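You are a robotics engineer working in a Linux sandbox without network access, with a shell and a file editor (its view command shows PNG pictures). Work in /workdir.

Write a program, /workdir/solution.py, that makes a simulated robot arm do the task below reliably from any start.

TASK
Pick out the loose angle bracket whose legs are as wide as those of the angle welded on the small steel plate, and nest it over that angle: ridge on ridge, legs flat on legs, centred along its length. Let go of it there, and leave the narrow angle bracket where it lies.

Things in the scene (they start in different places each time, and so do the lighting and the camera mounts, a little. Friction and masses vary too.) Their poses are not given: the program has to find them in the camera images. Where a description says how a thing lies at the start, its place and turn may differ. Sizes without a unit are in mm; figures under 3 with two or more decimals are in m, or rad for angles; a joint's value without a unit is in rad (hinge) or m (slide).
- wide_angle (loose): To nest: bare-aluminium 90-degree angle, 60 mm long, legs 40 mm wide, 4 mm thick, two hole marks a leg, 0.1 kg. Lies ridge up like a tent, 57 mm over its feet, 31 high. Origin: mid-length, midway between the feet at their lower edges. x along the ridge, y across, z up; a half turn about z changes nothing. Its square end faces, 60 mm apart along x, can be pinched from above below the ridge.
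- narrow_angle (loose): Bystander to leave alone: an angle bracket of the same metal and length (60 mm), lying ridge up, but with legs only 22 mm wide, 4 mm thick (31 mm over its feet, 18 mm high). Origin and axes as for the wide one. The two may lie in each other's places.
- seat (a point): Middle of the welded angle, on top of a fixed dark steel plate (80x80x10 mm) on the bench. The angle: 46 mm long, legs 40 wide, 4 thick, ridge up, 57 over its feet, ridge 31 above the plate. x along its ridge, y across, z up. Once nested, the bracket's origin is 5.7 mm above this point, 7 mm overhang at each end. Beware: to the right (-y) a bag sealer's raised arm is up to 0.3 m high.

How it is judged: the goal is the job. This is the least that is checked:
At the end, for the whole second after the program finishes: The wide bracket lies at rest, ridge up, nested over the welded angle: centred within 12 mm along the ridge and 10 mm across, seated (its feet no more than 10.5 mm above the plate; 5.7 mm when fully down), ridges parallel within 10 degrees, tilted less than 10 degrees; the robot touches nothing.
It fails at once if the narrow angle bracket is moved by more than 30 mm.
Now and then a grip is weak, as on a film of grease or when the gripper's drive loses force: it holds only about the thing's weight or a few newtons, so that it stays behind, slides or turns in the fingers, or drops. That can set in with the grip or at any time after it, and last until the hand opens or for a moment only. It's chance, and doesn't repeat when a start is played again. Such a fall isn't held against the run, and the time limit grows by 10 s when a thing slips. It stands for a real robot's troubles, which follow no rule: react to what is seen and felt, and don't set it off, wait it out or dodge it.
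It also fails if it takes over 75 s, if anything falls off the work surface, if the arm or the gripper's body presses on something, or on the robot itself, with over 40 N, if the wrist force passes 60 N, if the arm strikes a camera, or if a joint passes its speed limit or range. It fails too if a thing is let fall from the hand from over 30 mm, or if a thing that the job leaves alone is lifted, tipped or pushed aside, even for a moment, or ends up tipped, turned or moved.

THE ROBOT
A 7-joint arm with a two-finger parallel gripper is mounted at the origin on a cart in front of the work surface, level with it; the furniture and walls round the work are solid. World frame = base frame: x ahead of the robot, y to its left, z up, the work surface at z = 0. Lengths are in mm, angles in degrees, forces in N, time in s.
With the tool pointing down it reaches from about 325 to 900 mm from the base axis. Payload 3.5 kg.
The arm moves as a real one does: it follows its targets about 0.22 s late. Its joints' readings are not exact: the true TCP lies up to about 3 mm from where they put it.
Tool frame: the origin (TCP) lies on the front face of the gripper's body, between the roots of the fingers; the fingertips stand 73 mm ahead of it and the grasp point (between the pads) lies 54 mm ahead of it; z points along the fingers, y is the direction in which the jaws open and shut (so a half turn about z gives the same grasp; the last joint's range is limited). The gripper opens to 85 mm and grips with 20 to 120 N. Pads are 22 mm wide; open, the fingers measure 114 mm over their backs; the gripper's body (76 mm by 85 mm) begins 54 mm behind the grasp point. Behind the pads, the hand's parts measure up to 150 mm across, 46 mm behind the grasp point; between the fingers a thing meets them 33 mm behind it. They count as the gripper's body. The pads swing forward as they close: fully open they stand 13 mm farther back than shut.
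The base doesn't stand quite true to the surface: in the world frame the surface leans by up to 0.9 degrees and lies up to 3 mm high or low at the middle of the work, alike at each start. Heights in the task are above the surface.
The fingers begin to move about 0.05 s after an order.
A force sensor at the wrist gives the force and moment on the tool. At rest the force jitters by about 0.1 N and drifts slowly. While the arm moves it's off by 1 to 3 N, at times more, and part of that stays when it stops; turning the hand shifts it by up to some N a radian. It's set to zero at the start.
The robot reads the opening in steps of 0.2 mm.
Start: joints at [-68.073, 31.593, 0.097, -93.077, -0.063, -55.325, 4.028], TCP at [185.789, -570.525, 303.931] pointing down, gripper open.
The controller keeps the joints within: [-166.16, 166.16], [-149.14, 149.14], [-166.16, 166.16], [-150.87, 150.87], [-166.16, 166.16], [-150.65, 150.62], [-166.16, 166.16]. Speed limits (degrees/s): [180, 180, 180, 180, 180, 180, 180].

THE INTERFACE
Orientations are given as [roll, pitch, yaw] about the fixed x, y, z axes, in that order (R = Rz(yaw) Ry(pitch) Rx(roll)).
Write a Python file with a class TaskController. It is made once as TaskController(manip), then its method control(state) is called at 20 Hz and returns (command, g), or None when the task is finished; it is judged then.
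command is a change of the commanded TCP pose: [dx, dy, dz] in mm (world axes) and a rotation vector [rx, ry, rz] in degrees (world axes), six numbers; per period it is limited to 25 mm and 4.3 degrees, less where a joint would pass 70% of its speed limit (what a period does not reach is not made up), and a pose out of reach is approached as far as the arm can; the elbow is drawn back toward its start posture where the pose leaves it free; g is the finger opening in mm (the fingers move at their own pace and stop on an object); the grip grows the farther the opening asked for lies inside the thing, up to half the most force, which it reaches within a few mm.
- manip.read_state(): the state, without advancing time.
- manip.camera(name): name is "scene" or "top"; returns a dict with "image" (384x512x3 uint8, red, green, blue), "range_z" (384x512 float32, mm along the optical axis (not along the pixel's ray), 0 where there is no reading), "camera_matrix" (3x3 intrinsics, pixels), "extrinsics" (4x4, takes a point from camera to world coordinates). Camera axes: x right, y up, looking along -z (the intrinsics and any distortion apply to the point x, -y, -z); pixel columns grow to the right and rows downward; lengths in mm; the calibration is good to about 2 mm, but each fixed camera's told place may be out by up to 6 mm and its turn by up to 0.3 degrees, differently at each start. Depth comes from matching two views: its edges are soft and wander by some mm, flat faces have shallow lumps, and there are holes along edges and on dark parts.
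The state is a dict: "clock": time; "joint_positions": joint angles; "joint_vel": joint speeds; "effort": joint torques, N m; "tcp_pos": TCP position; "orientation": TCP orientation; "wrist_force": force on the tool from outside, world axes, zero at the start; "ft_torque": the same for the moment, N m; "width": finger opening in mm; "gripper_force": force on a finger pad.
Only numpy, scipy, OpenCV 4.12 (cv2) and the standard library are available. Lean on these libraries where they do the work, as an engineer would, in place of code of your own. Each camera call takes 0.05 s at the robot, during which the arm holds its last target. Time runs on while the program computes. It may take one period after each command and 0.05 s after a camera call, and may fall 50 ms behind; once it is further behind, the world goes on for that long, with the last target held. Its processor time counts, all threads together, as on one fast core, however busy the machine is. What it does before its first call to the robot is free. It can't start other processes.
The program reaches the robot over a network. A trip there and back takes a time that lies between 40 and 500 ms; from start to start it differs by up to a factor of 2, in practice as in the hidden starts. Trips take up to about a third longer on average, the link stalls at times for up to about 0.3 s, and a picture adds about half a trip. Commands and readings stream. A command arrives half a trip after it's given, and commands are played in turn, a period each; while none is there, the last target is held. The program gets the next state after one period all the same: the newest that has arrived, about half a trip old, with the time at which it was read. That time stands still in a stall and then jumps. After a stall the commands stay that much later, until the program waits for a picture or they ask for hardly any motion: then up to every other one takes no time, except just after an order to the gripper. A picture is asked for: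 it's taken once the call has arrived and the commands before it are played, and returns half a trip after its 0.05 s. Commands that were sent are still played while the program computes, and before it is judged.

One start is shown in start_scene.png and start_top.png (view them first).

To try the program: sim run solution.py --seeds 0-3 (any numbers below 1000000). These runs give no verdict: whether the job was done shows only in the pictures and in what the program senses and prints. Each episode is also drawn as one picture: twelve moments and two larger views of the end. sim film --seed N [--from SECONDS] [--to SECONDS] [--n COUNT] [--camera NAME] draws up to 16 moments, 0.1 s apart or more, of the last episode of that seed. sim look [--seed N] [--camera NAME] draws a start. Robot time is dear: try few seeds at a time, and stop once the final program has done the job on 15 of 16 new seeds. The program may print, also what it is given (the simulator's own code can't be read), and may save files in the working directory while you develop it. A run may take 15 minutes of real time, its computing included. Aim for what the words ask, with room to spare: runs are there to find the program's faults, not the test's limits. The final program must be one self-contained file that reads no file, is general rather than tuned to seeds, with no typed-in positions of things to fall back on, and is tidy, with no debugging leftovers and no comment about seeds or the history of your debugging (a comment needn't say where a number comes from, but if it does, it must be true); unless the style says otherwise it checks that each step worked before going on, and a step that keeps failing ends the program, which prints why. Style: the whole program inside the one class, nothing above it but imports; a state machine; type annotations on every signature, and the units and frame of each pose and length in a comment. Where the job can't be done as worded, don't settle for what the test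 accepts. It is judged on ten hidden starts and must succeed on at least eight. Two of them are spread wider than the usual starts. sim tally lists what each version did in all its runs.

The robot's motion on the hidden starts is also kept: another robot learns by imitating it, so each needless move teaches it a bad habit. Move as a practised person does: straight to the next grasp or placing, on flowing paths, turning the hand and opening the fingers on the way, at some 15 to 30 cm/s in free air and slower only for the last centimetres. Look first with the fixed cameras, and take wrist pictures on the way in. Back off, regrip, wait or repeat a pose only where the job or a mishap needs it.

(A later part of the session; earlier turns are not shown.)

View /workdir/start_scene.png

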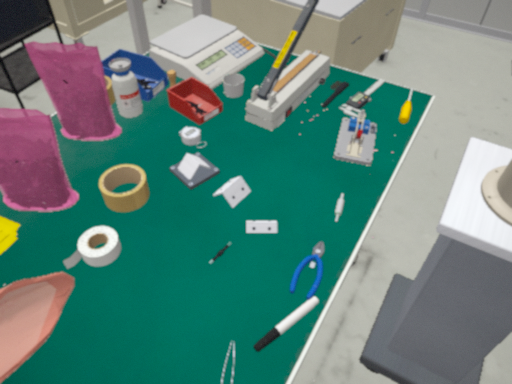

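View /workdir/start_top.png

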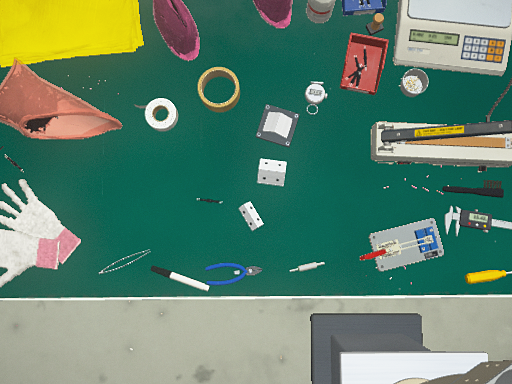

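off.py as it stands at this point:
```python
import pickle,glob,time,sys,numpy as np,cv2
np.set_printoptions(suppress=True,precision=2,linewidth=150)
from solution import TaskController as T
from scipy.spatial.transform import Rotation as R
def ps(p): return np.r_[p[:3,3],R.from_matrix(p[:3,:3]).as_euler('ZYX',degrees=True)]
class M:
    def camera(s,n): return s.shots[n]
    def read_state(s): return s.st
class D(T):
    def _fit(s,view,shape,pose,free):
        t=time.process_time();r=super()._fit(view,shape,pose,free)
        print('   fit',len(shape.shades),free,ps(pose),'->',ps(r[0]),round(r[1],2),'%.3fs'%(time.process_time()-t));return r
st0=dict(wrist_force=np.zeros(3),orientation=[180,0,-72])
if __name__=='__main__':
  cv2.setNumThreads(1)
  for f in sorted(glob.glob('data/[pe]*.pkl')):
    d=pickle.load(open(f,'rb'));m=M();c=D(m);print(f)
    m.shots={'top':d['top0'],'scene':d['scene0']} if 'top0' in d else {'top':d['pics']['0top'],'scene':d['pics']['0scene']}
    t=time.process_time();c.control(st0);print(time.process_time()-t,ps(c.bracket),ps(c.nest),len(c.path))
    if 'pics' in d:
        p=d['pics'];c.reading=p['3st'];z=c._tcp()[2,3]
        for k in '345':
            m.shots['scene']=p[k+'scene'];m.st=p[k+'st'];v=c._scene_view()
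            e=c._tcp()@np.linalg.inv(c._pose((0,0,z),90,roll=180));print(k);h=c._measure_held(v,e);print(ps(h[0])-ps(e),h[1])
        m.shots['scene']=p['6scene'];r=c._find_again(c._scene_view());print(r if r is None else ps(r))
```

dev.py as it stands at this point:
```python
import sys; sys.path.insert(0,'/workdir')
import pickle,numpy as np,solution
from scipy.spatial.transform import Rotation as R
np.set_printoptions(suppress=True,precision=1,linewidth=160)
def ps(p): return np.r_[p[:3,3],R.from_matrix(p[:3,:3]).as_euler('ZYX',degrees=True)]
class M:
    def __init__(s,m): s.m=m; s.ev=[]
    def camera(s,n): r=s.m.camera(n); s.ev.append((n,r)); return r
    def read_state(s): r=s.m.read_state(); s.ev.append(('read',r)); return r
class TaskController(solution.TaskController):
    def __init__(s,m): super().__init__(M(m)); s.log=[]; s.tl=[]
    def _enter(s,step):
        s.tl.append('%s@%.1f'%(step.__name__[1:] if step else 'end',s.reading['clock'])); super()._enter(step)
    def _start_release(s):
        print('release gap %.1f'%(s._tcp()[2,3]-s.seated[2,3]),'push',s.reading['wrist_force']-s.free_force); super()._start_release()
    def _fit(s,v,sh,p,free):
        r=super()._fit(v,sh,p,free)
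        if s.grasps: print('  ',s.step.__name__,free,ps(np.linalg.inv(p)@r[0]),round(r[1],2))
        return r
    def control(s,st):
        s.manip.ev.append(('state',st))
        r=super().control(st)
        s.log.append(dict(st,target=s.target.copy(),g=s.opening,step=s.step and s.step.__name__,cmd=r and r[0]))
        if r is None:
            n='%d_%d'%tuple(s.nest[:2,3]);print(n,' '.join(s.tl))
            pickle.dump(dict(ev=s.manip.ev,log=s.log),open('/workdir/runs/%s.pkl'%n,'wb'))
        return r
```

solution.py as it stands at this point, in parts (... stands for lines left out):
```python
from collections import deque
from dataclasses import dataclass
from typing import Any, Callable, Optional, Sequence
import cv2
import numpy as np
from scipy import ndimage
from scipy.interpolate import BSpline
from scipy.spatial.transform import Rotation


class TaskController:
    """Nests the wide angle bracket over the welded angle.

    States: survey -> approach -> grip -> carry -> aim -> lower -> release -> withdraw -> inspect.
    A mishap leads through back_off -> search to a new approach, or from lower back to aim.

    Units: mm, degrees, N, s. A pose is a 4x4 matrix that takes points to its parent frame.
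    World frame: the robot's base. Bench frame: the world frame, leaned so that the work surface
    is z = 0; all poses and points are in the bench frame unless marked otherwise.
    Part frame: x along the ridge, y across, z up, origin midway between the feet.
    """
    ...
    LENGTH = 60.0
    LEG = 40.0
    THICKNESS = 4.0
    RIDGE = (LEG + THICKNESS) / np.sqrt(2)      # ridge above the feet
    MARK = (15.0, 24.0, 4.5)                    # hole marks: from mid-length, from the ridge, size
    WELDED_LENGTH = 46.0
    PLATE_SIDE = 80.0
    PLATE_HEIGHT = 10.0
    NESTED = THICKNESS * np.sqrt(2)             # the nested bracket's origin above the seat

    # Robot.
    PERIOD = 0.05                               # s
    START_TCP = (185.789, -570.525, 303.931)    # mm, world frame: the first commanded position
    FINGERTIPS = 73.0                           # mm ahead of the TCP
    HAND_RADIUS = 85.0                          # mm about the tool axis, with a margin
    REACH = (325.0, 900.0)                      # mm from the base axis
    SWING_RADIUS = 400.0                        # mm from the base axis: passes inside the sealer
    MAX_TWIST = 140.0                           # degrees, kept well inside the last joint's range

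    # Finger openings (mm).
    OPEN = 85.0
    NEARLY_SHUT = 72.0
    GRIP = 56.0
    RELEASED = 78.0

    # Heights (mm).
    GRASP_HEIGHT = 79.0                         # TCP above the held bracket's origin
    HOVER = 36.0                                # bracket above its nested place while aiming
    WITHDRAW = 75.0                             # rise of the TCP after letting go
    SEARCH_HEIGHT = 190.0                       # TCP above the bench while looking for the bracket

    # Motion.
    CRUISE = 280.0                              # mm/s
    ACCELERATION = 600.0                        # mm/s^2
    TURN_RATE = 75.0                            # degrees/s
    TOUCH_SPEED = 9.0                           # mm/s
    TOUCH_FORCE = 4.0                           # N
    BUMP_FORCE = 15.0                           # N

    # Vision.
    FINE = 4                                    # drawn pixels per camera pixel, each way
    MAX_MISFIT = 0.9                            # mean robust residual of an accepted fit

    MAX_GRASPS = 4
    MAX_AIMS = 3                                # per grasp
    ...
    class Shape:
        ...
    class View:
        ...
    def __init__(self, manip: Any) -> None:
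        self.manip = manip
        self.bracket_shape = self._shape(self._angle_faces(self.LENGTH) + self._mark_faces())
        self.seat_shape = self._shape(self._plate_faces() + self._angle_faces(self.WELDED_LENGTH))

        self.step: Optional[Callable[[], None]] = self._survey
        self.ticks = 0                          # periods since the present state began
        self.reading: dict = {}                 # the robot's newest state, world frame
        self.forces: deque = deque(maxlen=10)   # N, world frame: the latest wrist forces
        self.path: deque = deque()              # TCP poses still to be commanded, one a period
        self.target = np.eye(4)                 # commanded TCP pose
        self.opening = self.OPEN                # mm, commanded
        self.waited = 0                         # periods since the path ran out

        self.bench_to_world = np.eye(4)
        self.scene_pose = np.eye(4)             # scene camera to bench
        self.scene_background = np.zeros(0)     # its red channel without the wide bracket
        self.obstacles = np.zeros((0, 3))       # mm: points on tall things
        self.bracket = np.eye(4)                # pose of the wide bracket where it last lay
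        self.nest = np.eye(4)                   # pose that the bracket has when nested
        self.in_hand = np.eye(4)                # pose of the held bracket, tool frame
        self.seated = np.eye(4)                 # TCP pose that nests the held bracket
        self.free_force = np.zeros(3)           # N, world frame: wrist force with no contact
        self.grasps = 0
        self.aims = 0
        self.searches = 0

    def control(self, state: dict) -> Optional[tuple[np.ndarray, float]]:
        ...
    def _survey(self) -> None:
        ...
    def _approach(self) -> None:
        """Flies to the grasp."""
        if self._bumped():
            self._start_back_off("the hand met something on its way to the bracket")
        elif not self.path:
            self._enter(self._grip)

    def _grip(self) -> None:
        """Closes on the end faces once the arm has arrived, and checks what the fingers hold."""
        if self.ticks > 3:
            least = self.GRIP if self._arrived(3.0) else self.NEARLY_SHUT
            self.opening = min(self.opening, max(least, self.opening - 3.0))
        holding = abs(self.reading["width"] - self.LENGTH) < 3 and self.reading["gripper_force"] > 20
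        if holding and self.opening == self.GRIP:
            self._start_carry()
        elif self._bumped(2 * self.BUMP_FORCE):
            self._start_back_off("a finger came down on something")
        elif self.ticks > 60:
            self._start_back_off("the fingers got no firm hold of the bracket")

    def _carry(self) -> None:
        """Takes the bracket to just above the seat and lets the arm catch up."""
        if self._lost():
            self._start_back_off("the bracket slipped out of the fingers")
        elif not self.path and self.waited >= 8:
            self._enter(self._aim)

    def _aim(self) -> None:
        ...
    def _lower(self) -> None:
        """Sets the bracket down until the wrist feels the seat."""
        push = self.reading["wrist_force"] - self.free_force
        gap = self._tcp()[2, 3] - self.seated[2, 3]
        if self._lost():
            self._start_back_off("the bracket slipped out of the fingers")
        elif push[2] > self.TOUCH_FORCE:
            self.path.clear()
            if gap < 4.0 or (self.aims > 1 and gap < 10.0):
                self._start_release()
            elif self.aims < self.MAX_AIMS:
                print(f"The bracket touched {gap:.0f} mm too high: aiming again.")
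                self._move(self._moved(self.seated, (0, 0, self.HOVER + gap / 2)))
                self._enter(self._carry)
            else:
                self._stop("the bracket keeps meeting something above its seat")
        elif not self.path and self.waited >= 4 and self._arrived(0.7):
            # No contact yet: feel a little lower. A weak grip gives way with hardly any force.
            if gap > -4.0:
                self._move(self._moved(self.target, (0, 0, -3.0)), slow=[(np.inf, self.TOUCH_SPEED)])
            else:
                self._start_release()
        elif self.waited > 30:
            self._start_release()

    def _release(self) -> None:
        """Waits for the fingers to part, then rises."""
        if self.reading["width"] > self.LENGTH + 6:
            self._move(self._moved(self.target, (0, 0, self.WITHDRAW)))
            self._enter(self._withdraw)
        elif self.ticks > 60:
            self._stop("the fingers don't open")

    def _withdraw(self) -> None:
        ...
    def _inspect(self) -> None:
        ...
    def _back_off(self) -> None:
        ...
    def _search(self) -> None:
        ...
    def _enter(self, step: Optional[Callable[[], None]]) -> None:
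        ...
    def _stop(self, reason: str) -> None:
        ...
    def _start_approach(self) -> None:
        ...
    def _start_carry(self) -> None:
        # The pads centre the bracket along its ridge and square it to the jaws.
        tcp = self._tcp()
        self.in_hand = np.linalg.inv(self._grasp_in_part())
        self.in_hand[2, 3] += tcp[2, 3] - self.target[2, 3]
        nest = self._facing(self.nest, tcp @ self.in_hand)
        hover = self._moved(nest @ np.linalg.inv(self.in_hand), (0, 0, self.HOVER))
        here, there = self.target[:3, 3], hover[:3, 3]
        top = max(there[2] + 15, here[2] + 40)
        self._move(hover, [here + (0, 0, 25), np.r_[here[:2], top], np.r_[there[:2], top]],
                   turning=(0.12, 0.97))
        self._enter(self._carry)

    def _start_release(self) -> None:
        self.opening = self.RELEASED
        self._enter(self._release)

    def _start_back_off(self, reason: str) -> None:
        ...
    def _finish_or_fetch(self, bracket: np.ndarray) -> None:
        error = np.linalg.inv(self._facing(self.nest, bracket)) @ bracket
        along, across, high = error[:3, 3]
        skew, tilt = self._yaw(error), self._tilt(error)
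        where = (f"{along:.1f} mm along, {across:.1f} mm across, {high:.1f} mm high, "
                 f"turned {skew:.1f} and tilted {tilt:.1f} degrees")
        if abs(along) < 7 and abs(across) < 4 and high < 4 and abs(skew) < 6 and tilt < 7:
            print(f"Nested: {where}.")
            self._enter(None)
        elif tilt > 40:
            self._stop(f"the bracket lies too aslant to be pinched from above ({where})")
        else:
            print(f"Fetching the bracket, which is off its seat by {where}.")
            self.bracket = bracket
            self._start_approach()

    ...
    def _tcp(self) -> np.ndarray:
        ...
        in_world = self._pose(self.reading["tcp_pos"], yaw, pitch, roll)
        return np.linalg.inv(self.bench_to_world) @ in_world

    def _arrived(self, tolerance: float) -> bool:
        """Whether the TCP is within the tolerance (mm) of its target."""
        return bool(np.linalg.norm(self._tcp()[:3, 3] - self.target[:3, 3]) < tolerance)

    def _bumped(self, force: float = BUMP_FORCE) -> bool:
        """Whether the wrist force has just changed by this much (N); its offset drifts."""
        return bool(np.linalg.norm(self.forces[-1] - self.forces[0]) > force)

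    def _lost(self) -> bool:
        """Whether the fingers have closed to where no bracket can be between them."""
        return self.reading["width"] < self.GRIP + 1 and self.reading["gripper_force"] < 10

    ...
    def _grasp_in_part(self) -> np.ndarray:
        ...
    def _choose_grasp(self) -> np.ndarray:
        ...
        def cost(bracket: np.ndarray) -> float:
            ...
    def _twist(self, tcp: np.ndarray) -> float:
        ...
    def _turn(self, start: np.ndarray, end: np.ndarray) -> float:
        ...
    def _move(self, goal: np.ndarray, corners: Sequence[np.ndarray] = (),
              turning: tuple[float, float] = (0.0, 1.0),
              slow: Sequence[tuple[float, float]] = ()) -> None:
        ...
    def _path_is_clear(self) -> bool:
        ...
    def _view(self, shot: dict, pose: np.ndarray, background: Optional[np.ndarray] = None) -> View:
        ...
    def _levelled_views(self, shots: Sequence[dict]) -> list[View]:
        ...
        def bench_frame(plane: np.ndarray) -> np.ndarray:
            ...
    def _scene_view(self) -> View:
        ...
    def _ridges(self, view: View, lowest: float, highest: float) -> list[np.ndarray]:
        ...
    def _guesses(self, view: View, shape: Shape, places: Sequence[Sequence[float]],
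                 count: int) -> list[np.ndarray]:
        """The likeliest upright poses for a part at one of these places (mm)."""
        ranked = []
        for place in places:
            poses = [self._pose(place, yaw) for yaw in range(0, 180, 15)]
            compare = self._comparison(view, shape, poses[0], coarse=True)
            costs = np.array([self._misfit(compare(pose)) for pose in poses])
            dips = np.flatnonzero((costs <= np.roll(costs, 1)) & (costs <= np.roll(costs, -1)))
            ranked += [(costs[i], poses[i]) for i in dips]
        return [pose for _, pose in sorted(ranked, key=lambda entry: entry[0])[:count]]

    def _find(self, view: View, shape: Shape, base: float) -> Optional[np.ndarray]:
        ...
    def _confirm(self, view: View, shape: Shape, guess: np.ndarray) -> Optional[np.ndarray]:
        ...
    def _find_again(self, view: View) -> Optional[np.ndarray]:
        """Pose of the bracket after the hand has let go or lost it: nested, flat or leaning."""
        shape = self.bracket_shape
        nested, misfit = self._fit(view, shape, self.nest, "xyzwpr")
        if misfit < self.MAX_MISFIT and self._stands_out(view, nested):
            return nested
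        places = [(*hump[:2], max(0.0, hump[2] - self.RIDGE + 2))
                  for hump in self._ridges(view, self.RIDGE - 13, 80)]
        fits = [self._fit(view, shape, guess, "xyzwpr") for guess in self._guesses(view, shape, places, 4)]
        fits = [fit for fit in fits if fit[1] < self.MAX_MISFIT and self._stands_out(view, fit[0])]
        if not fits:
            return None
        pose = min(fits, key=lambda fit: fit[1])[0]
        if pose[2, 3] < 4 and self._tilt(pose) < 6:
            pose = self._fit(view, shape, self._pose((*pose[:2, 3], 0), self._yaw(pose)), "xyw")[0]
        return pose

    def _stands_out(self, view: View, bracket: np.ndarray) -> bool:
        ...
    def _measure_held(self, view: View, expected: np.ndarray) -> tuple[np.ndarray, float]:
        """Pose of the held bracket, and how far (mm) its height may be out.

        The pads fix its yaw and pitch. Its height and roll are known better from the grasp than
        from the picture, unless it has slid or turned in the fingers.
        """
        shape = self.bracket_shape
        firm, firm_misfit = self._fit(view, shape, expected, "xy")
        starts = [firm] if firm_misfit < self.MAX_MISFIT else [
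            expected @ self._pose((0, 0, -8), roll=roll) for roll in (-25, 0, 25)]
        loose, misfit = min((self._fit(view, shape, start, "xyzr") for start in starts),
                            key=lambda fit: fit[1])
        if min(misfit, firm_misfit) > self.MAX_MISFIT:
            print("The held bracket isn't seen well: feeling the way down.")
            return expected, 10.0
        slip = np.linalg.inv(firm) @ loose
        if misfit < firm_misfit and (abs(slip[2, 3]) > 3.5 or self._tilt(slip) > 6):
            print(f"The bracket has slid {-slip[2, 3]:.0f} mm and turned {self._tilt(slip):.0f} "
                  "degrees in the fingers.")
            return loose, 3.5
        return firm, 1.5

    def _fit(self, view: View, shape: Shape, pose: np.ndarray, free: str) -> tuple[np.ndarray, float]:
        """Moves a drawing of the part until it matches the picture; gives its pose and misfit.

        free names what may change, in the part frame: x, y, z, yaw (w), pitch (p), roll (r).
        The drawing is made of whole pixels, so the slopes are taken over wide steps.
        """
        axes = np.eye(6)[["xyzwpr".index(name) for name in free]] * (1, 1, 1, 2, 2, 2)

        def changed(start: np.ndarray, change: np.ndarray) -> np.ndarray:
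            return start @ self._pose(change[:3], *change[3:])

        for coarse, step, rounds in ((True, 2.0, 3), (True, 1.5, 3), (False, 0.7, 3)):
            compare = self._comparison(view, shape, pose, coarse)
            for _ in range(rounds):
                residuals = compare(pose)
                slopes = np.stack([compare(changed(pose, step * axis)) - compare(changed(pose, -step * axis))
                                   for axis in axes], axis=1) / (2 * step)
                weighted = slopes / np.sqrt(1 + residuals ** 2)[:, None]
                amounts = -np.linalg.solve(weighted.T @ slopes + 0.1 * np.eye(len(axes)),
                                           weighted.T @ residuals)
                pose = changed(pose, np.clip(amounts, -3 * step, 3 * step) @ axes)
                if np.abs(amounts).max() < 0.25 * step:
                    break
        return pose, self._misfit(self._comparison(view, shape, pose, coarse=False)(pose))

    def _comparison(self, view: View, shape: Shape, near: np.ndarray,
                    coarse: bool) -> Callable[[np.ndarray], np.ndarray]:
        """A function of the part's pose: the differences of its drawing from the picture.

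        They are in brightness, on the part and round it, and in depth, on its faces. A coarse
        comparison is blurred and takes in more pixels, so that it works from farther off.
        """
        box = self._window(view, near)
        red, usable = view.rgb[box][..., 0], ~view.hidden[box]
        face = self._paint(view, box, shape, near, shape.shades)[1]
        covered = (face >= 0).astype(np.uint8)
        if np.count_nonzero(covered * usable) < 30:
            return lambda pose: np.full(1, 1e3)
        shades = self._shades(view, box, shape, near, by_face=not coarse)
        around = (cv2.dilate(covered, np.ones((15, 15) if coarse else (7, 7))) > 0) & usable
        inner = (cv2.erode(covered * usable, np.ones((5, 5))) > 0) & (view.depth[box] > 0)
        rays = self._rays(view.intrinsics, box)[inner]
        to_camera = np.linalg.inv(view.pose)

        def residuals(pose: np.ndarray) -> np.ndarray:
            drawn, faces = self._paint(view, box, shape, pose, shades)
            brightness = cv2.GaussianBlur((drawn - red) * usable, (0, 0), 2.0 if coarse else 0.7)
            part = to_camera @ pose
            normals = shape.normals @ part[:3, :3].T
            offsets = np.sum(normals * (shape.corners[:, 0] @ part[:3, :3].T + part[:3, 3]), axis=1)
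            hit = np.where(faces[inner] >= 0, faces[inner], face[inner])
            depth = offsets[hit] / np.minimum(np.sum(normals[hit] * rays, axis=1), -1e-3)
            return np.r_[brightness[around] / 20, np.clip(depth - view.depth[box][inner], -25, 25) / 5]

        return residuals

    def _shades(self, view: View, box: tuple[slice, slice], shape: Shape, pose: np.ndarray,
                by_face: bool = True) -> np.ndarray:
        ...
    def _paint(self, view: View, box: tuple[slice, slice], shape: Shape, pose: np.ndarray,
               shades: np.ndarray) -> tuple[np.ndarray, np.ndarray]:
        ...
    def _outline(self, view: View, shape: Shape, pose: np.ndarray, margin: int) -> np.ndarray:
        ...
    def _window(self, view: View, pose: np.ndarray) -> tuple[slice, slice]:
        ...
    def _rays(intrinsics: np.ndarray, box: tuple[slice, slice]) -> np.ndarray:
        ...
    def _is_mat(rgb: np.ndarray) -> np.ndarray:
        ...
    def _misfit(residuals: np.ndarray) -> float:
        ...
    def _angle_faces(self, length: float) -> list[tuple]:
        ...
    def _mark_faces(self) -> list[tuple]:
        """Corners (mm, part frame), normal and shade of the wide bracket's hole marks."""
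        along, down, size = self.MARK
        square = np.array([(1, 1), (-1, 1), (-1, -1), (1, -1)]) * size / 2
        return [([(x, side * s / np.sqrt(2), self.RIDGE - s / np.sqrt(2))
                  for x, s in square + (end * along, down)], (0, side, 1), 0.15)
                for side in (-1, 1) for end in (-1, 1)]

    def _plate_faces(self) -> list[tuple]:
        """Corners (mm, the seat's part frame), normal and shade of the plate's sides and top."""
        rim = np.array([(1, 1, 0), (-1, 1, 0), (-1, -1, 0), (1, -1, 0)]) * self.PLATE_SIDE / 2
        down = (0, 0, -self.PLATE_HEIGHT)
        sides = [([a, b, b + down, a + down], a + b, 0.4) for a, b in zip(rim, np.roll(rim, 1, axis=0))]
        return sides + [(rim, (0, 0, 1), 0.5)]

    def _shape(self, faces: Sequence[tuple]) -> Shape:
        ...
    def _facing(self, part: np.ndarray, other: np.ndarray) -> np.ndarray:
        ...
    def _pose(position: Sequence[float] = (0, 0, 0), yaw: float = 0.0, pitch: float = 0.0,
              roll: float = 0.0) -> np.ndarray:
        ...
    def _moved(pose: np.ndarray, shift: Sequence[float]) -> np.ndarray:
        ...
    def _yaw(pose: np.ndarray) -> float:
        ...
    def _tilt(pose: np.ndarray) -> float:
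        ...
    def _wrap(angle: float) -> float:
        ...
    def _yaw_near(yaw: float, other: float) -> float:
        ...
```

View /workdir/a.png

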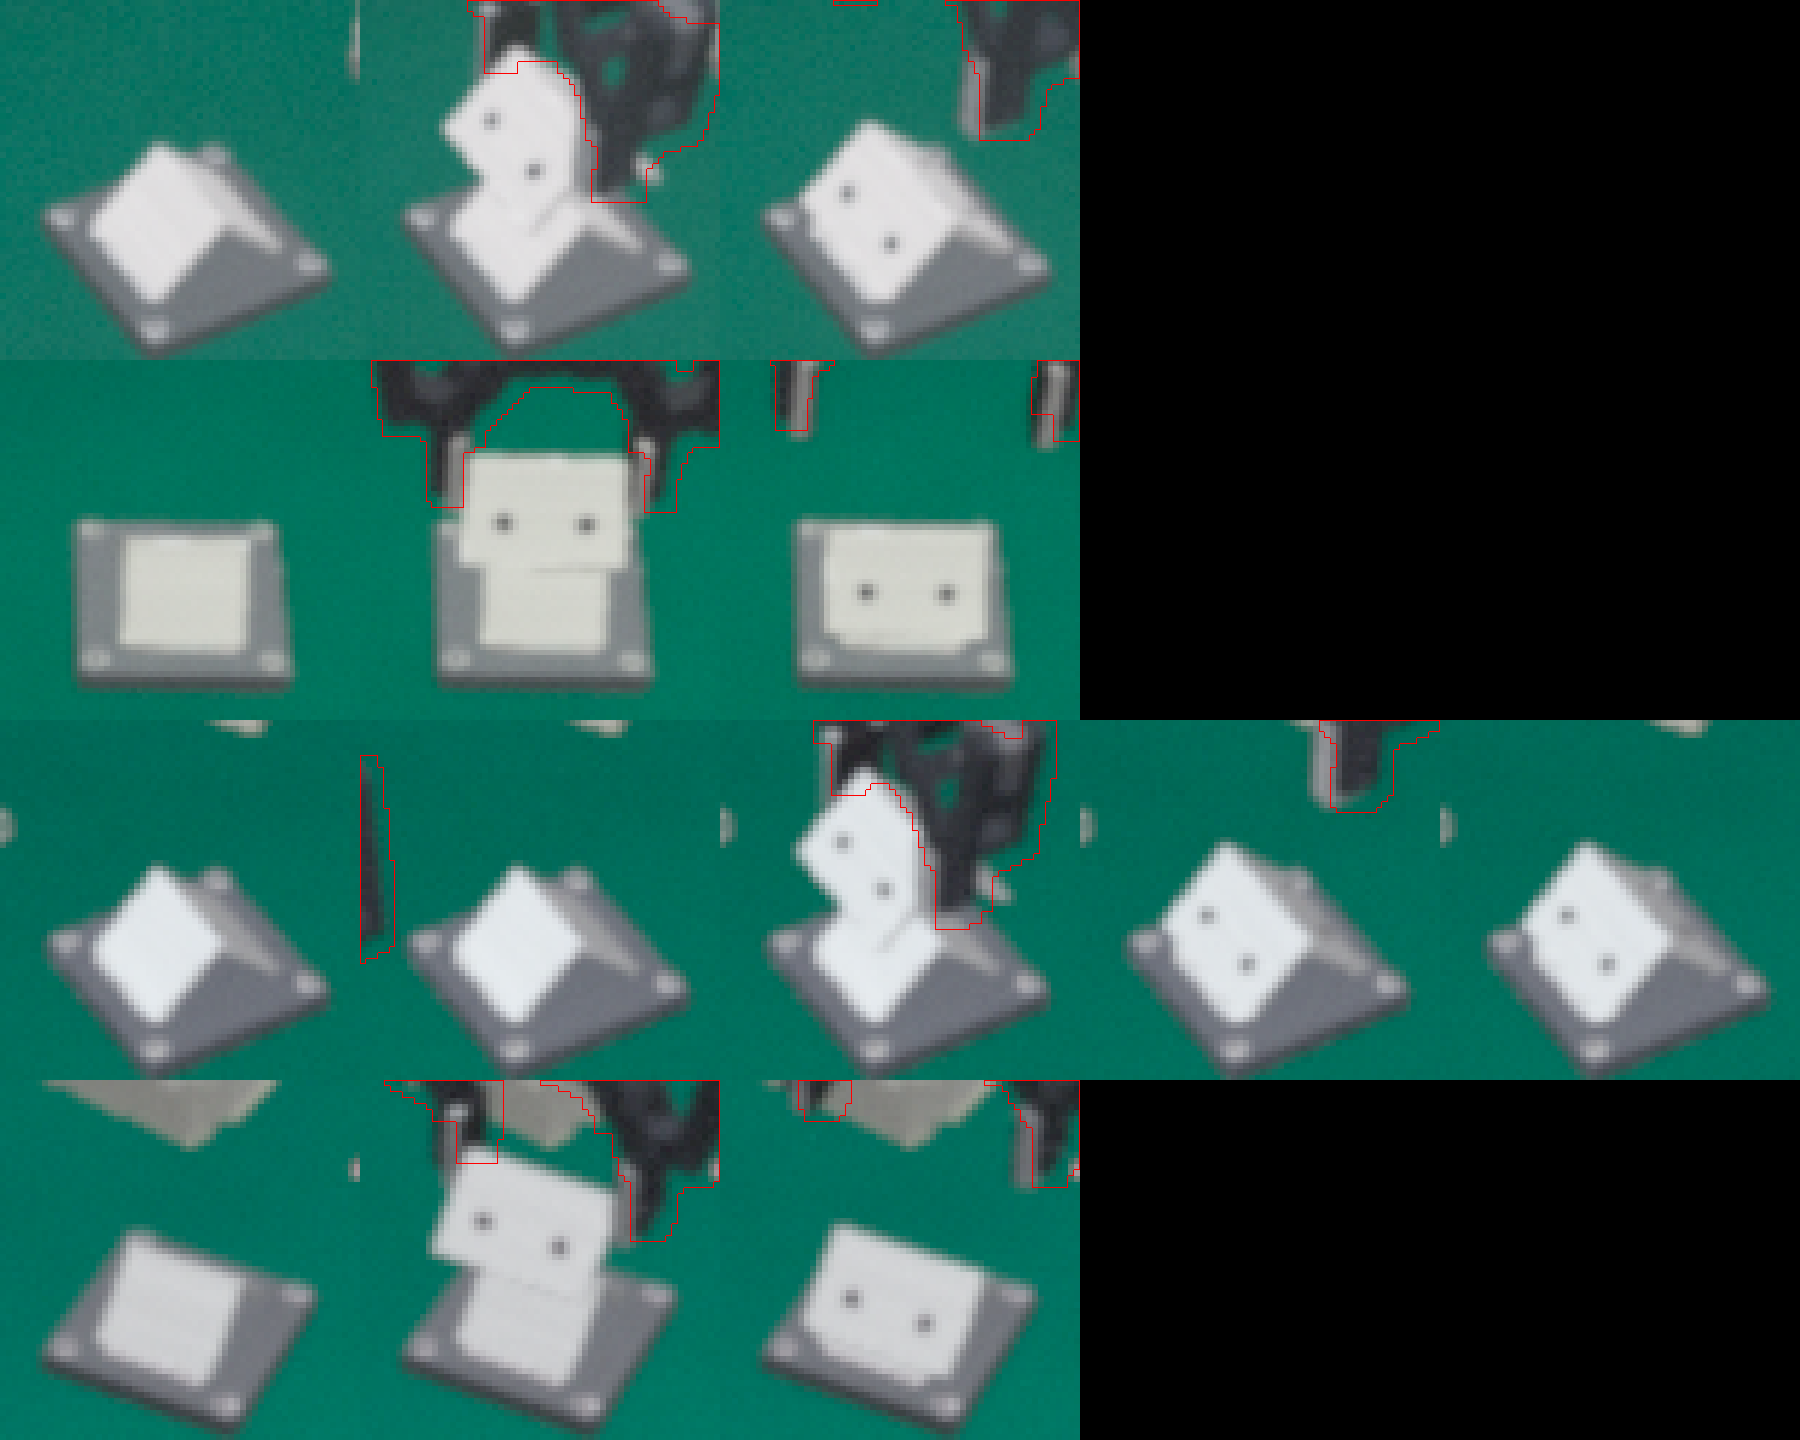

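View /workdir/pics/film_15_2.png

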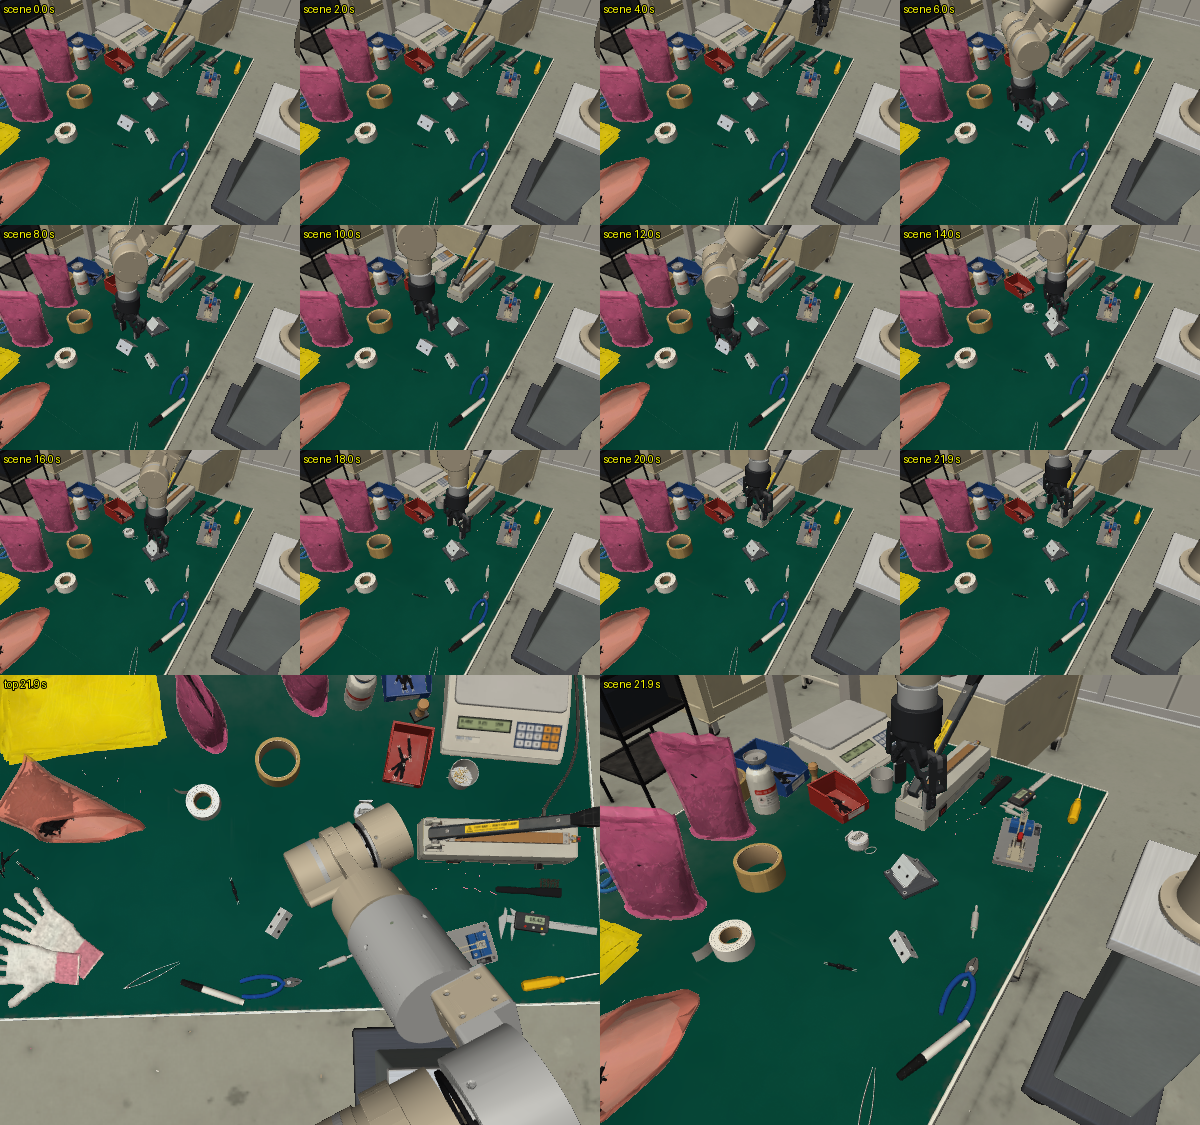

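```bash
cd /workdir; cat > ed.py <<'E'
s=open('solution.py').read()
def rep(a,b):
    global s
    assert s.count(a)==1,(s.count(a),a)
    s=s.replace(a,b)
def between(a,b,new):
    global s
    i=s.index(a);j=s.index(b,i);s=s[:i]+new+s[j:]
def save(): open('solution.py','w').write(s)
E
python3 - <<'E'
exec(open('ed.py').read())
between("        axes = np.eye(6)[[","            for _ in range(rounds):",'''        def changed(start: np.ndarray, change: np.ndarray) -> np.ndarray:
            return start @ self._pose(change[:3], *change[3:])

        upright = free.replace("p", "").replace("r", "")
        for names, coarse, by_face, step, rounds in ((upright, True, False, 2.0, 4),
                                                     (free, True, True, 1.5, 3),
                                                     (free, False, True, 0.7, 4)):
            axes = np.diag([1, 1, 1, 2, 2, 2])[["xyzwpr".index(name) for name in names]]
            compare = self._comparison(view, shape, pose, coarse, by_face)
''')
rep("self._comparison(view, shape, pose, coarse=False)(pose)","self._comparison(view, shape, pose, coarse=False, by_face=True)(pose)")
rep("poses[0], coarse=True)","poses[0], coarse=True, by_face=False)")
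rep("""near: np.ndarray,
                    coarse: bool) ->""","""near: np.ndarray, coarse: bool,
                    by_face: bool) ->""")
rep("by_face=not coarse","by_face")
rep("        self.seat_shape =","        self.pads_shape = self._shape(self._pad_faces())\n        self.seat_shape =")
rep("    def _plate_faces(",'''    def _pad_faces(self) -> list[tuple]:
        """Corners (mm, the held bracket's frame), normal and shade of the two pads' faces."""
        faces = []
        for end in (-1, 1):
            centre = (end * (self.LENGTH + self.PAD[0]) / 2, 0, self.RIDGE)
            for axis in np.r_[np.eye(3), -np.eye(3)]:
                u, v = np.roll(axis, 1), np.roll(axis, 2)
                corners = np.array([axis + u + v, axis - u + v, axis - u - v, axis + u - v])
                faces.append((centre + corners * self.PAD / 2, axis, 1.0))
        return faces

    def _plate_faces(''')
rep("    HAND_RADIUS =","    PAD = (7.0, 22.0, 38.0)                     # mm: thickness, width, length\n    HAND_RADIUS =")
between("        firm, firm_misfit = self._fit(","    def _fit(",'''        rough = self._fit(view, shape, expected, "xy")[0]
        view.hidden |= self._outline(view, self.pads_shape, rough, margin=1)
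        firm, firm_misfit = self._fit(view, shape, rough, "xy")
        loose, misfit = self._fit(view, shape, firm, "xyzr")
        if misfit > self.MAX_MISFIT / 2:
            starts = [expected @ self._pose((0, 0, -8), roll=roll) for roll in (-25, 0, 25)]
            fits = [self._fit(view, shape, start, "xyzr") for start in starts]
            loose, misfit = min(fits + [(loose, misfit)], key=lambda fit: fit[1])
        if min(misfit, firm_misfit) > self.MAX_MISFIT:
            print("The held bracket isn't seen well: feeling the way down.")
            return expected, 10.0
        slip = np.linalg.inv(firm) @ loose
        if misfit < firm_misfit and (abs(slip[2, 3]) > 3.5 or self._tilt(slip) > 9):
            print(f"The bracket has slid {-slip[2, 3]:.0f} mm and turned {self._tilt(slip):.0f} "
                  "degrees in the fingers.")
            return loose, 3.5
        return firm, 1.5

''')
save()
E
cat > held.py <<'E'
from off import *
import io,contextlib
cv2.setNumThreads(1)
def load(f,cls=T):
    d=pickle.load(open(f,'rb'));ev=d['ev'];m=M();c=cls(m)
    pics=[(i,e) for i,e in enumerate(ev) if e[0] in('top','scene')]
    m.shots=dict(e for i,e in pics[:2]);c.control(ev[0][1])
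    out=[]
    for i,e in pics[2:]:
        k=sum(x[0]=='state' for x in ev[:i])-2
        out.append((d['log'][k]['step'],e[1],ev[i+1][1]))
    return c,m,out
class Q(T):
    def _fit(s,*a): r=super()._fit(*a); s.last=getattr(s,'last',[])+[(a[3],r)]; return r
if __name__=='__main__':
  for f in sorted(glob.glob('runs/*.pkl')):
    c,m,out=load(f,Q);print(f)
    for step,p,st in out:
        m.shots['scene']=p;m.st=st;v=c._scene_view()
        if step=='_aim':
            e=c._tcp()@np.linalg.inv(c._grasp_in_part());c.last=[];t=time.process_time()
            h,_=c._measure_held(v,e);t=time.process_time()-t
            print('  held',ps(np.linalg.inv(e)@h),'loose',ps(np.linalg.inv(c.last[1][1][0])@c.last[2][1][0]),[round(x[1][1],2) for x in c.last],'%.2fs'%t)
            if len(sys.argv)>1:
              for dz,r in((5,0),(10,0),(16,0),(0,12),(0,-12),(6,25),(6,-25)):
                e2=h@c._pose((0,0,25),roll=r)@c._pose((2,0,dz-25))
                with contextlib.redirect_stdout(io.StringIO()): h2,dbt=c._measure_held(c._scene_view(),e2)
                print('      ',dz,r,ps(np.linalg.inv(h)@h2),dbt)
        else:
            c.last=[];r=c._find_again(v);print('  ',step,None if r is None else ps(np.linalg.inv(c._facing(c.nest,r))@r),[round(x[1][1],2) for x in c.last])
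E
OMP_NUM_THREADS=1 python3 held.py 1
```

```text
runs/424_218.pkl
  held [1.13 0.37 0.   0.   0.   0.  ] loose [ 0.21 -0.35 -0.09  0.    0.   -2.27] [0.4, 0.18, 0.17] 0.05s
       5 0 [ 0.07 -0.23 -0.07  0.    0.   -1.56] 3.5
       10 0 [ 0.14 -0.29 -0.06  0.    0.   -1.7 ] 3.5
       16 0 [ 0.19 -0.34 -0.13 -0.    0.   -1.9 ] 3.5
       0 12 [ 0.04 -0.3   0.17  0.    0.   -2.23] 3.5
       0 -12 [ 0.31 -0.43 -0.24  0.    0.   -2.16] 3.5
       6 25 [ 0.05 -0.09  0.08  0.    0.   -1.21] 3.5
       6 -25 [ 0.42 -0.51 -0.43  0.    0.   -1.72] 3.5
   _inspect [-0.46  0.23  0.9   0.93  0.57  0.02] [0.15]
runs/458_271.pkl
  held [-4.13  2.11  0.    0.    0.    0.  ] loose [ 0.03  0.23  0.13 -0.    0.    3.04] [0.42, 0.24, 0.22] 0.06s
       5 0 [ 0.01  0.28  0.11 -0.    0.    3.03] 3.5
       10 0 [0.05 0.23 0.17 0.   0.   2.96] 3.5
       16 0 [ 0.02  0.29  0.1  -0.    0.    2.96] 3.5
       0 12 [-0.01 -1.8  -0.94  0.    0.   12.  ] 1.5
       0 -12 [-0.05 -0.68 -0.64 -0.    0.   -2.55] 3.5
       6 25 [ 0.82 -0.83 -2.67  0.    0.   13.9 ] 3.5
       6 -25 [ 0.16 -0.91 -0.28 -0.    0.   -2.25] 3.5
   _inspect [ 0.7   1.31 -1.33  0.51 -0.94  6.68] [0.16]
runs/525_178.pkl
  held [-4.45 -0.13 -0.    0.    0.    0.  ] loose [ 0.48 -1.86 -0.93  0.    0.   -5.99] [0.51, 0.23, 0.22] 0.05s
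       5 0 [ 0.22 -1.58 -0.6   0.    0.   -4.67] 3.5
       10 0 [ 0.6  -3.15 -1.98 -0.    0.   -6.23] 3.5
       16 0 [ 0.39 -1.71 -0.99  0.    0.   -5.79] 3.5
       0 12 [-0.91  1.7  -0.2   0.    0.   12.  ] 1.5
       0 -12 [  1.84  -5.83   0.68   0.     0.   -12.  ] 1.5
       6 25 [ 0.33 -2.4  -1.57 -0.    0.   -6.48] 3.5
       6 -25 [ 0.52 -1.74 -1.06  0.    0.   -6.06] 3.5
   _inspect [-0.31  1.13 -0.38  2.17 -0.74  4.23] [0.12]
runs/528_220.pkl
   _search [-37.85 146.53 -15.66  22.73   0.     0.  ] [0.36, 0.22, 2.28, 0.33]
  held [ 3.52  1.21  0.    0.    0.   -0.  ] loose [ 0.77 -0.45 -0.85  0.    0.   -0.99] [0.35, 0.17, 0.16] 0.05s
       5 0 [ 0.84 -0.46 -0.91  0.    0.   -1.06] 3.5
       10 0 [ 0.34 -0.46 -0.44  0.    0.   -1.33] 3.5
       16 0 [ 0.6  -0.5  -0.67  0.    0.   -1.32] 3.5
       0 12 [ 0.28 -0.46 -0.53  0.    0.   -1.08] 3.5
       0 -12 [ 0.82 -0.55 -1.08  0.    0.   -0.92] 3.5
       6 25 [ 1.67 -1.07 -0.47  0.    0.   -3.17] 3.5
       6 -25 [ 1.36 -0.82 -1.65  0.    0.   -0.86] 3.5
   _inspect [-0.67 -0.59  1.8  -0.17  0.89 -0.56] [0.14]
   _search [-1.4  -0.06  1.2   0.18  0.24 -1.  ] [0.17]
   _search [-1.5  -0.06  0.93 -0.37  0.67 -0.28] [0.18]
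```

```bash
cd /workdir; python3 - <<'E'
exec(open('ed.py').read())
rep("approach -> grip -> carry -> aim -> lower -> release -> withdraw -> inspect.","approach -> close -> grip -> carry -> aim -> lower -> release -> withdraw\n    -> inspect.")
rep("    -> inspect.\n    A mishap leads through back_off -> search to a new approach, or from lower back to aim.","    -> inspect. A mishap leads through back_off and search to a new approach, or from lower back\n    to carry and aim.")
between("    TOUCH_SPEED =","    BUMP_FORCE",'''    TOUCH_SPEED = 8.0                           # mm/s, where the bracket may meet the seat early
    CREEP_SPEED = 3.5                           # mm/s, where it is due to meet it
    TOUCH_FORCE = 2.5                           # N
''')
between("            self._enter(self._grip)\n","    def _release(",'''            self._enter(self._close)

    def _close(self) -> None:
        """Brings the fingers in as the arm arrives; they touch the end faces only once it has."""
        if self.ticks > 3:
            least = self.GRIP if self._arrived(3.0) else self.NEARLY_SHUT
            self.opening = min(self.opening, max(least, self.opening - 3.0))
        if self._bumped():
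            self._start_back_off("a finger came down on something")
        elif self.opening == self.GRIP:
            self._enter(self._grip)
        elif self.ticks > 50:
            self._start_back_off("the hand didn't get down to the bracket")

    def _grip(self) -> None:
        """Checks that the fingers hold something as long as the bracket, and firmly."""
        if abs(self.reading["width"] - self.LENGTH) < 3 and self.reading["gripper_force"] > 20:
            self._start_carry()
        elif self.ticks > 26:
            self._start_back_off("the fingers got no firm hold of the bracket")

    def _carry(self) -> None:
        """Takes the bracket to just above the seat and lets the arm catch up."""
        if self._lost():
            self._start_back_off("the bracket slipped out of the fingers")
        elif not self.path and self.waited >= 7 and self._arrived(5.0):
            self._aim()
        elif self.waited > 50:
            self._stop("the arm doesn't get to the seat")

    def _aim(self) -> None:
        """Measures the held bracket against the seat, in one camera, and plans the way down."""
        view = self._scene_view()
        if self._lost():
            self._start_back_off("the bracket slipped out of the fingers")
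            return
        self.aims += 1
        tcp = self._tcp()
        held, doubt = self._measure_held(view, tcp @ self.in_hand)
        self.in_hand = np.linalg.inv(tcp) @ held
        self.seated = self._facing(self.nest, held) @ np.linalg.inv(self.in_hand)
        self.free_force = np.array(self.reading["wrist_force"])
        beyond = 3.0 + doubt                    # mm that the path runs on past the expected touch
        drop = np.array([0, 0, tcp[2, 3] - self.seated[2, 3]])
        self._move(self._moved(self.seated, (0, 0, -beyond)),
                   [self.seated[:3, 3] + drop * share for share in (0.75, 0.4)], turning=(0.0, 0.5),
                   slow=[(np.inf, 90.0), (beyond + 4.5 + doubt, self.TOUCH_SPEED),
                         (beyond + 1.5, self.CREEP_SPEED)])
        self._enter(self._lower)

    def _lower(self) -> None:
        """Sets the bracket down until the wrist feels the seat."""
        push = self.reading["wrist_force"][2] - self.free_force[2]
        gap = self._tcp()[2, 3] - self.seated[2, 3]
        if self._lost():
            self._start_back_off("the bracket slipped out of the fingers")
        elif gap < 4.0 and push > self.TOUCH_FORCE:
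            self._start_release()
        elif push > 2.5 * self.TOUCH_FORCE:
            if self.aims > 1 and gap < 10.0:
                self._start_release()
            elif self.aims < self.MAX_AIMS:
                print(f"The bracket touched {gap:.0f} mm too high: aiming again.")
                self._move(self._moved(self.seated, (0, 0, self.HOVER + gap / 2)))
                self._enter(self._carry)
            else:
                self._stop("the bracket keeps meeting something above its seat")
        elif not self.path and self.waited > 12:
            # A weak grip gives way with hardly any force; the inspection decides.
            self._start_release()

''')
rep("""            self._aim()
""","""            self._enter(self._aim)
""")
rep("        self.opening = self.RELEASED\n","        self.path.clear()\n        self.opening = self.RELEASED\n")
rep("""    def _bumped(self, force: float = BUMP_FORCE) -> bool:
        \"\"\"Whether the wrist force has just changed by this much (N); its offset drifts.\"\"\"
        return bool(np.linalg.norm(self.forces[-1] - self.forces[0]) > force)""","""    def _bumped(self) -> bool:
        \"\"\"Whether the wrist force has just jumped; its offset drifts too much for a fixed level.\"\"\"
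        return bool(np.linalg.norm(self.forces[-1] - self.forces[0]) > self.BUMP_FORCE)""")
rep("""                   turning=(0.12, 0.97))""","""                   turning=(0.12, 0.95), slow=[(6.0, 60.0)])""")
rep("return loose, 3.5","return loose, 2.5");rep("return firm, 1.5","return firm, 0.0");rep("return expected, 10.0","return expected, 12.0")
rep("and how far (mm) its height may be out.","and how much (mm) less sure than usual its height is.")
rep("""        nested, misfit = self._fit(view, shape, self.nest, "xyzwpr")
        if misfit < self.MAX_MISFIT and self._stands_out(view, nested):""","""        nested, misfit = self._fit(view, shape, self.nest, "xyzw")
        if misfit < self.MAX_MISFIT / 2 and self._stands_out(view, nested):""")
rep("if pose[2, 3] < 4 and self._tilt(pose) < 6:","if pose[2, 3] < 3.5 and self._tilt(pose) < 9:")
rep("and abs(skew) < 6 and tilt < 7","and abs(skew) < 6 and tilt < 9")
rep("""        where = (f"{along:.1f} mm along, {across:.1f} mm across, {high:.1f} mm high, "
                 f"turned {skew:.1f} and tilted {tilt:.1f} degrees")""","""        where = (f"{along:.1f} mm along, {across:.1f} mm across, {high:.1f} mm high, "
                 f"turned {skew:.1f} degrees")""")
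rep("SEARCH_HEIGHT = 190.0","SEARCH_HEIGHT = 180.0")
save()
E
OMP_NUM_THREADS=1 python3 held.py; sim run dev.py --seeds 4-11
```

```text
runs/424_218.pkl
  held [1.13 0.37 0.   0.   0.   0.  ] loose [ 0.21 -0.35 -0.09  0.    0.   -2.27] [0.4, 0.18, 0.17] 0.06s
   _inspect [-0.39  0.35  0.84  0.98  0.    0.  ] [0.15]
runs/458_271.pkl
  held [-4.13  2.11  0.    0.    0.    0.  ] loose [ 0.03  0.23  0.13 -0.    0.    3.04] [0.42, 0.24, 0.22] 0.05s
   _inspect [ 0.3  -0.45  0.29 -0.33  0.    0.  ] [0.19]
runs/525_178.pkl
  held [-4.45 -0.13 -0.    0.    0.    0.  ] loose [ 0.48 -1.86 -0.93  0.    0.   -5.99] [0.51, 0.23, 0.22] 0.05s
   _inspect [-0.78 -0.11  0.45  1.01  0.    0.  ] [0.13]
runs/528_220.pkl
   _search [-37.85 146.53 -15.66  22.73   0.     0.  ] [0.86, 0.22, 2.28, 0.33]
  held [ 3.52  1.21  0.    0.    0.   -0.  ] loose [ 0.77 -0.45 -0.85  0.    0.   -0.99] [0.35, 0.17, 0.16] 0.06s
   _inspect [-0.98 -0.25  1.58  0.02  0.    0.  ] [0.14]
   _search [-1.36  0.06  1.29 -0.    0.    0.  ] [0.17]
   _search [-1.42 -0.08  1.06 -0.41  0.    0.  ] [0.17]
seed 4: ran (16.14 s, 0.28 s of it while the program computed)
  peaks (forces smoothed over 0.04 s; joint_speed as a share of its limit): {'wrist_N': 5.91, 'joint_speed': 0.24}
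  printed:
       _aim xy [ 1.5  1.8  0.  -0.   0.   0. ] 0.25
       _aim xy [ 0.9 -0.1  0.  -0.   0.   0. ] 0.12
       _aim xyzr [ 0.3 -0.   0.6 -0.   0.   2.2] 0.08
    release gap -1.0 push [0.1 0.8 2.7]
       _inspect xyzw [-1.3  0.9 -0.2  0.5  0.   0. ] 0.14
    Nested: -1.3 mm along, 0.9 mm across, -0.2 mm high, turned 0.5 degrees.
    513_121 approach@0.0 close@5.7 grip@6.6 carry@7.2 aim@9.6 lower@10.4 release@12.7 withdraw@13.1 inspect@14.0 end@14.6
seed 5: ran (14.08 s, 0.29 s of it while the program computed)
  peaks (forces smoothed over 0.04 s; joint_speed as a share of its limit): {'wrist_N': 10.17, 'joint_speed': 0.3}
  printed:
       _aim xy [-3.2 -3.3  0.  -0.   0.  -0. ] 0.28
       _aim xy [ 0.1 -0.5 -0.  -0.   0.  -0. ] 0.21
       _aim xyzr [-0.8  0.9 -0.4 -0.   0.   3.3] 0.13
    release gap 0.9 push [0.6 2.2 3.1]
       _inspect xyzw [-1.7  1.1  0.  -0.2  0.   0. ] 0.12
    Nested: -1.7 mm along, 1.1 mm across, 0.0 mm high, turned -0.2 degrees.
    610_179 approach@0.0 close@5.3 grip@6.1 carry@6.4 aim@8.6 lower@9.2 release@10.8 withdraw@11.2 inspect@12.1 end@12.7
seed 6: ran (15.33 s, 0.19 s of it while the program computed)
  peaks (forces smoothed over 0.04 s; joint_speed as a share of its limit): {'wrist_N': 12.59, 'joint_speed': 0.43}
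  printed:
       _aim xy [ 6.2 -4.1 -0.  -0.   0.   0. ] 0.37
       _aim xy [-0.3 -0.  -0.  -0.   0.   0. ] 0.25
       _aim xyzr [-0.2  0.2  1.1  0.   0.  -3.4] 0.14
    release gap -0.2 push [-0.2 -0.2  2.8]
       _inspect xyzw [-0.1  0.3 -0.   0.6  0.   0. ] 0.15
    Nested: -0.1 mm along, 0.3 mm across, -0.0 mm high, turned 0.6 degrees.
    599_239 approach@0.0 close@5.9 grip@6.7 carry@7.0 aim@9.4 lower@10.0 release@11.9 withdraw@12.4 inspect@13.3 end@13.9
seed 7: ran (13.52 s, 0.32 s of it while the program computed)
  peaks (forces smoothed over 0.04 s; joint_speed as a share of its limit): {'wrist_N': 12.95, 'joint_speed': 0.24}
  printed:
       _aim xy [ 1.3  0.6  0.   0.   0.  -0. ] 0.38
       _aim xy [ 0.4 -0.2  0.   0.   0.  -0. ] 0.23
       _aim xyzr [-2.1  1.4 -2.2  0.   0.   2.5] 0.13
    release gap 0.7 push [0.4 2.5 2.7]
       _inspect xyzw [-2.7  1.3 -1.1 -0.5  0.   0. ] 0.14
    Nested: -2.7 mm along, 1.3 mm across, -1.1 mm high, turned -0.5 degrees.
    612_185 approach@0.0 close@5.4 grip@6.1 carry@6.3 aim@8.1 lower@8.6 release@10.2 withdraw@10.6 inspect@11.4 end@12.1
seed 8: ran (14.55 s, 0.25 s of it while the program computed)
  peaks (forces smoothed over 0.04 s; joint_speed as a share of its limit): {'wrist_N': 8.16, 'joint_speed': 0.4}
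  printed:
       _aim xy [ 0.6 -7.4  0.   0.   0.  -0. ] 0.46
       _aim xy [ 0.5  0.   0.   0.   0.  -0. ] 0.33
       _aim xyzr [-0.5  2.6 -0.6  0.   0.   6.5] 0.3
    release gap 1.5 push [ 0.7 -2.3  2.7]
       _inspect xyzw [-0.4 -2.  -0.4  0.7  0.   0. ] 0.15
    Nested: -0.4 mm along, -2.0 mm across, -0.4 mm high, turned 0.7 degrees.
    504_244 approach@0.0 close@5.6 grip@6.5 carry@7.0 aim@9.2 lower@9.9 release@11.4 withdraw@11.8 inspect@12.6 end@13.1
seed 9: ran (14.02 s, 0.19 s of it while the program computed)
  peaks (forces smoothed over 0.04 s; joint_speed as a share of its limit): {'wrist_N': 23.24, 'joint_speed': 0.23}
  printed:
       _aim xy [-3.2 -2.  -0.   0.   0.   0. ] 0.36
       _aim xy [-1.  -0.1  0.   0.   0.   0. ] 0.16
       _aim xyzr [-0.1  0.6 -0.9  0.   0.  -0.7] 0.15
    release gap 0.7 push [-1.4  0.2  5. ]
       _inspect xyzw [ 0.2 -1.  -0.2  0.7  0.   0. ] 0.18
    Nested: 0.2 mm along, -1.0 mm across, -0.2 mm high, turned 0.7 degrees.
    513_171 approach@0.0 close@5.2 grip@6.0 carry@6.3 aim@8.4 lower@9.0 release@10.7 withdraw@11.1 inspect@12.0 end@12.6
seed 10: ran (14.37 s, 0.31 s of it while the program computed)
  peaks (forces smoothed over 0.04 s; joint_speed as a share of its limit): {'wrist_N': 14.76, 'joint_speed': 0.41}
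  printed:
       _aim xy [-2.3  1.2  0.  -0.   0.   0. ] 0.27
       _aim xy [-0.1 -0.3  0.  -0.   0.   0. ] 0.09
       _aim xyzr [ 0.4 -0.5 -0.5  0.   0.  -1.6] 0.09
    release gap 1.6 push [0.5 2.  2.7]
       _inspect xyzw [-3.3 -0.4 -1.4 -0.1  0.   0. ] 0.09
    Nested: -3.3 mm along, -0.4 mm across, -1.4 mm high, turned -0.1 degrees.
    546_137 approach@0.0 close@5.6 grip@6.4 carry@6.8 aim@8.7 lower@9.3 release@10.9 withdraw@11.4 inspect@12.3 end@12.9
seed 11: ran (14.5 s, 0.38 s of it while the program computed)
  peaks (forces smoothed over 0.04 s; joint_speed as a share of its limit): {'wrist_N': 15.61, 'joint_speed': 0.24}
  printed:
       _aim xy [-0.8 -2.9  0.  -0.   0.  -0. ] 0.34
       _aim xy [-0.2  0.   0.  -0.   0.  -0. ] 0.16
       _aim xyzr [ 1.4 -0.7 -1.2  0.   0.  -1.5] 0.12
    release gap 0.9 push [0.  0.6 3.5]
       _inspect xyzw [-2.5  1.  -0.5 -0.6  0.   0. ] 0.23
    Nested: -2.5 mm along, 1.0 mm across, -0.5 mm high, turned -0.6 degrees.
    567_211 approach@0.0 close@5.6 grip@6.4 carry@6.7 aim@8.8 lower@9.3 release@11.1 withdraw@11.6 inspect@12.4 end@13.0
seed 4 drawn, picture: /workdir/pics/film_23_4.png
seed 5 drawn, picture: /workdir/pics/film_23_5.png
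seed 6 drawn, picture: /workdir/pics/film_23_6.png
seed 7 drawn, picture: /workdir/pics/film_23_7.png
seed 8 drawn, picture: /workdir/pics/film_23_8.png
seed 9 drawn, picture: /workdir/pics/film_23_9.png
seed 10 drawn, picture: /workdir/pics/film_23_10.png
seed 11 drawn, picture: /workdir/pics/film_23_11.png
8 run
```

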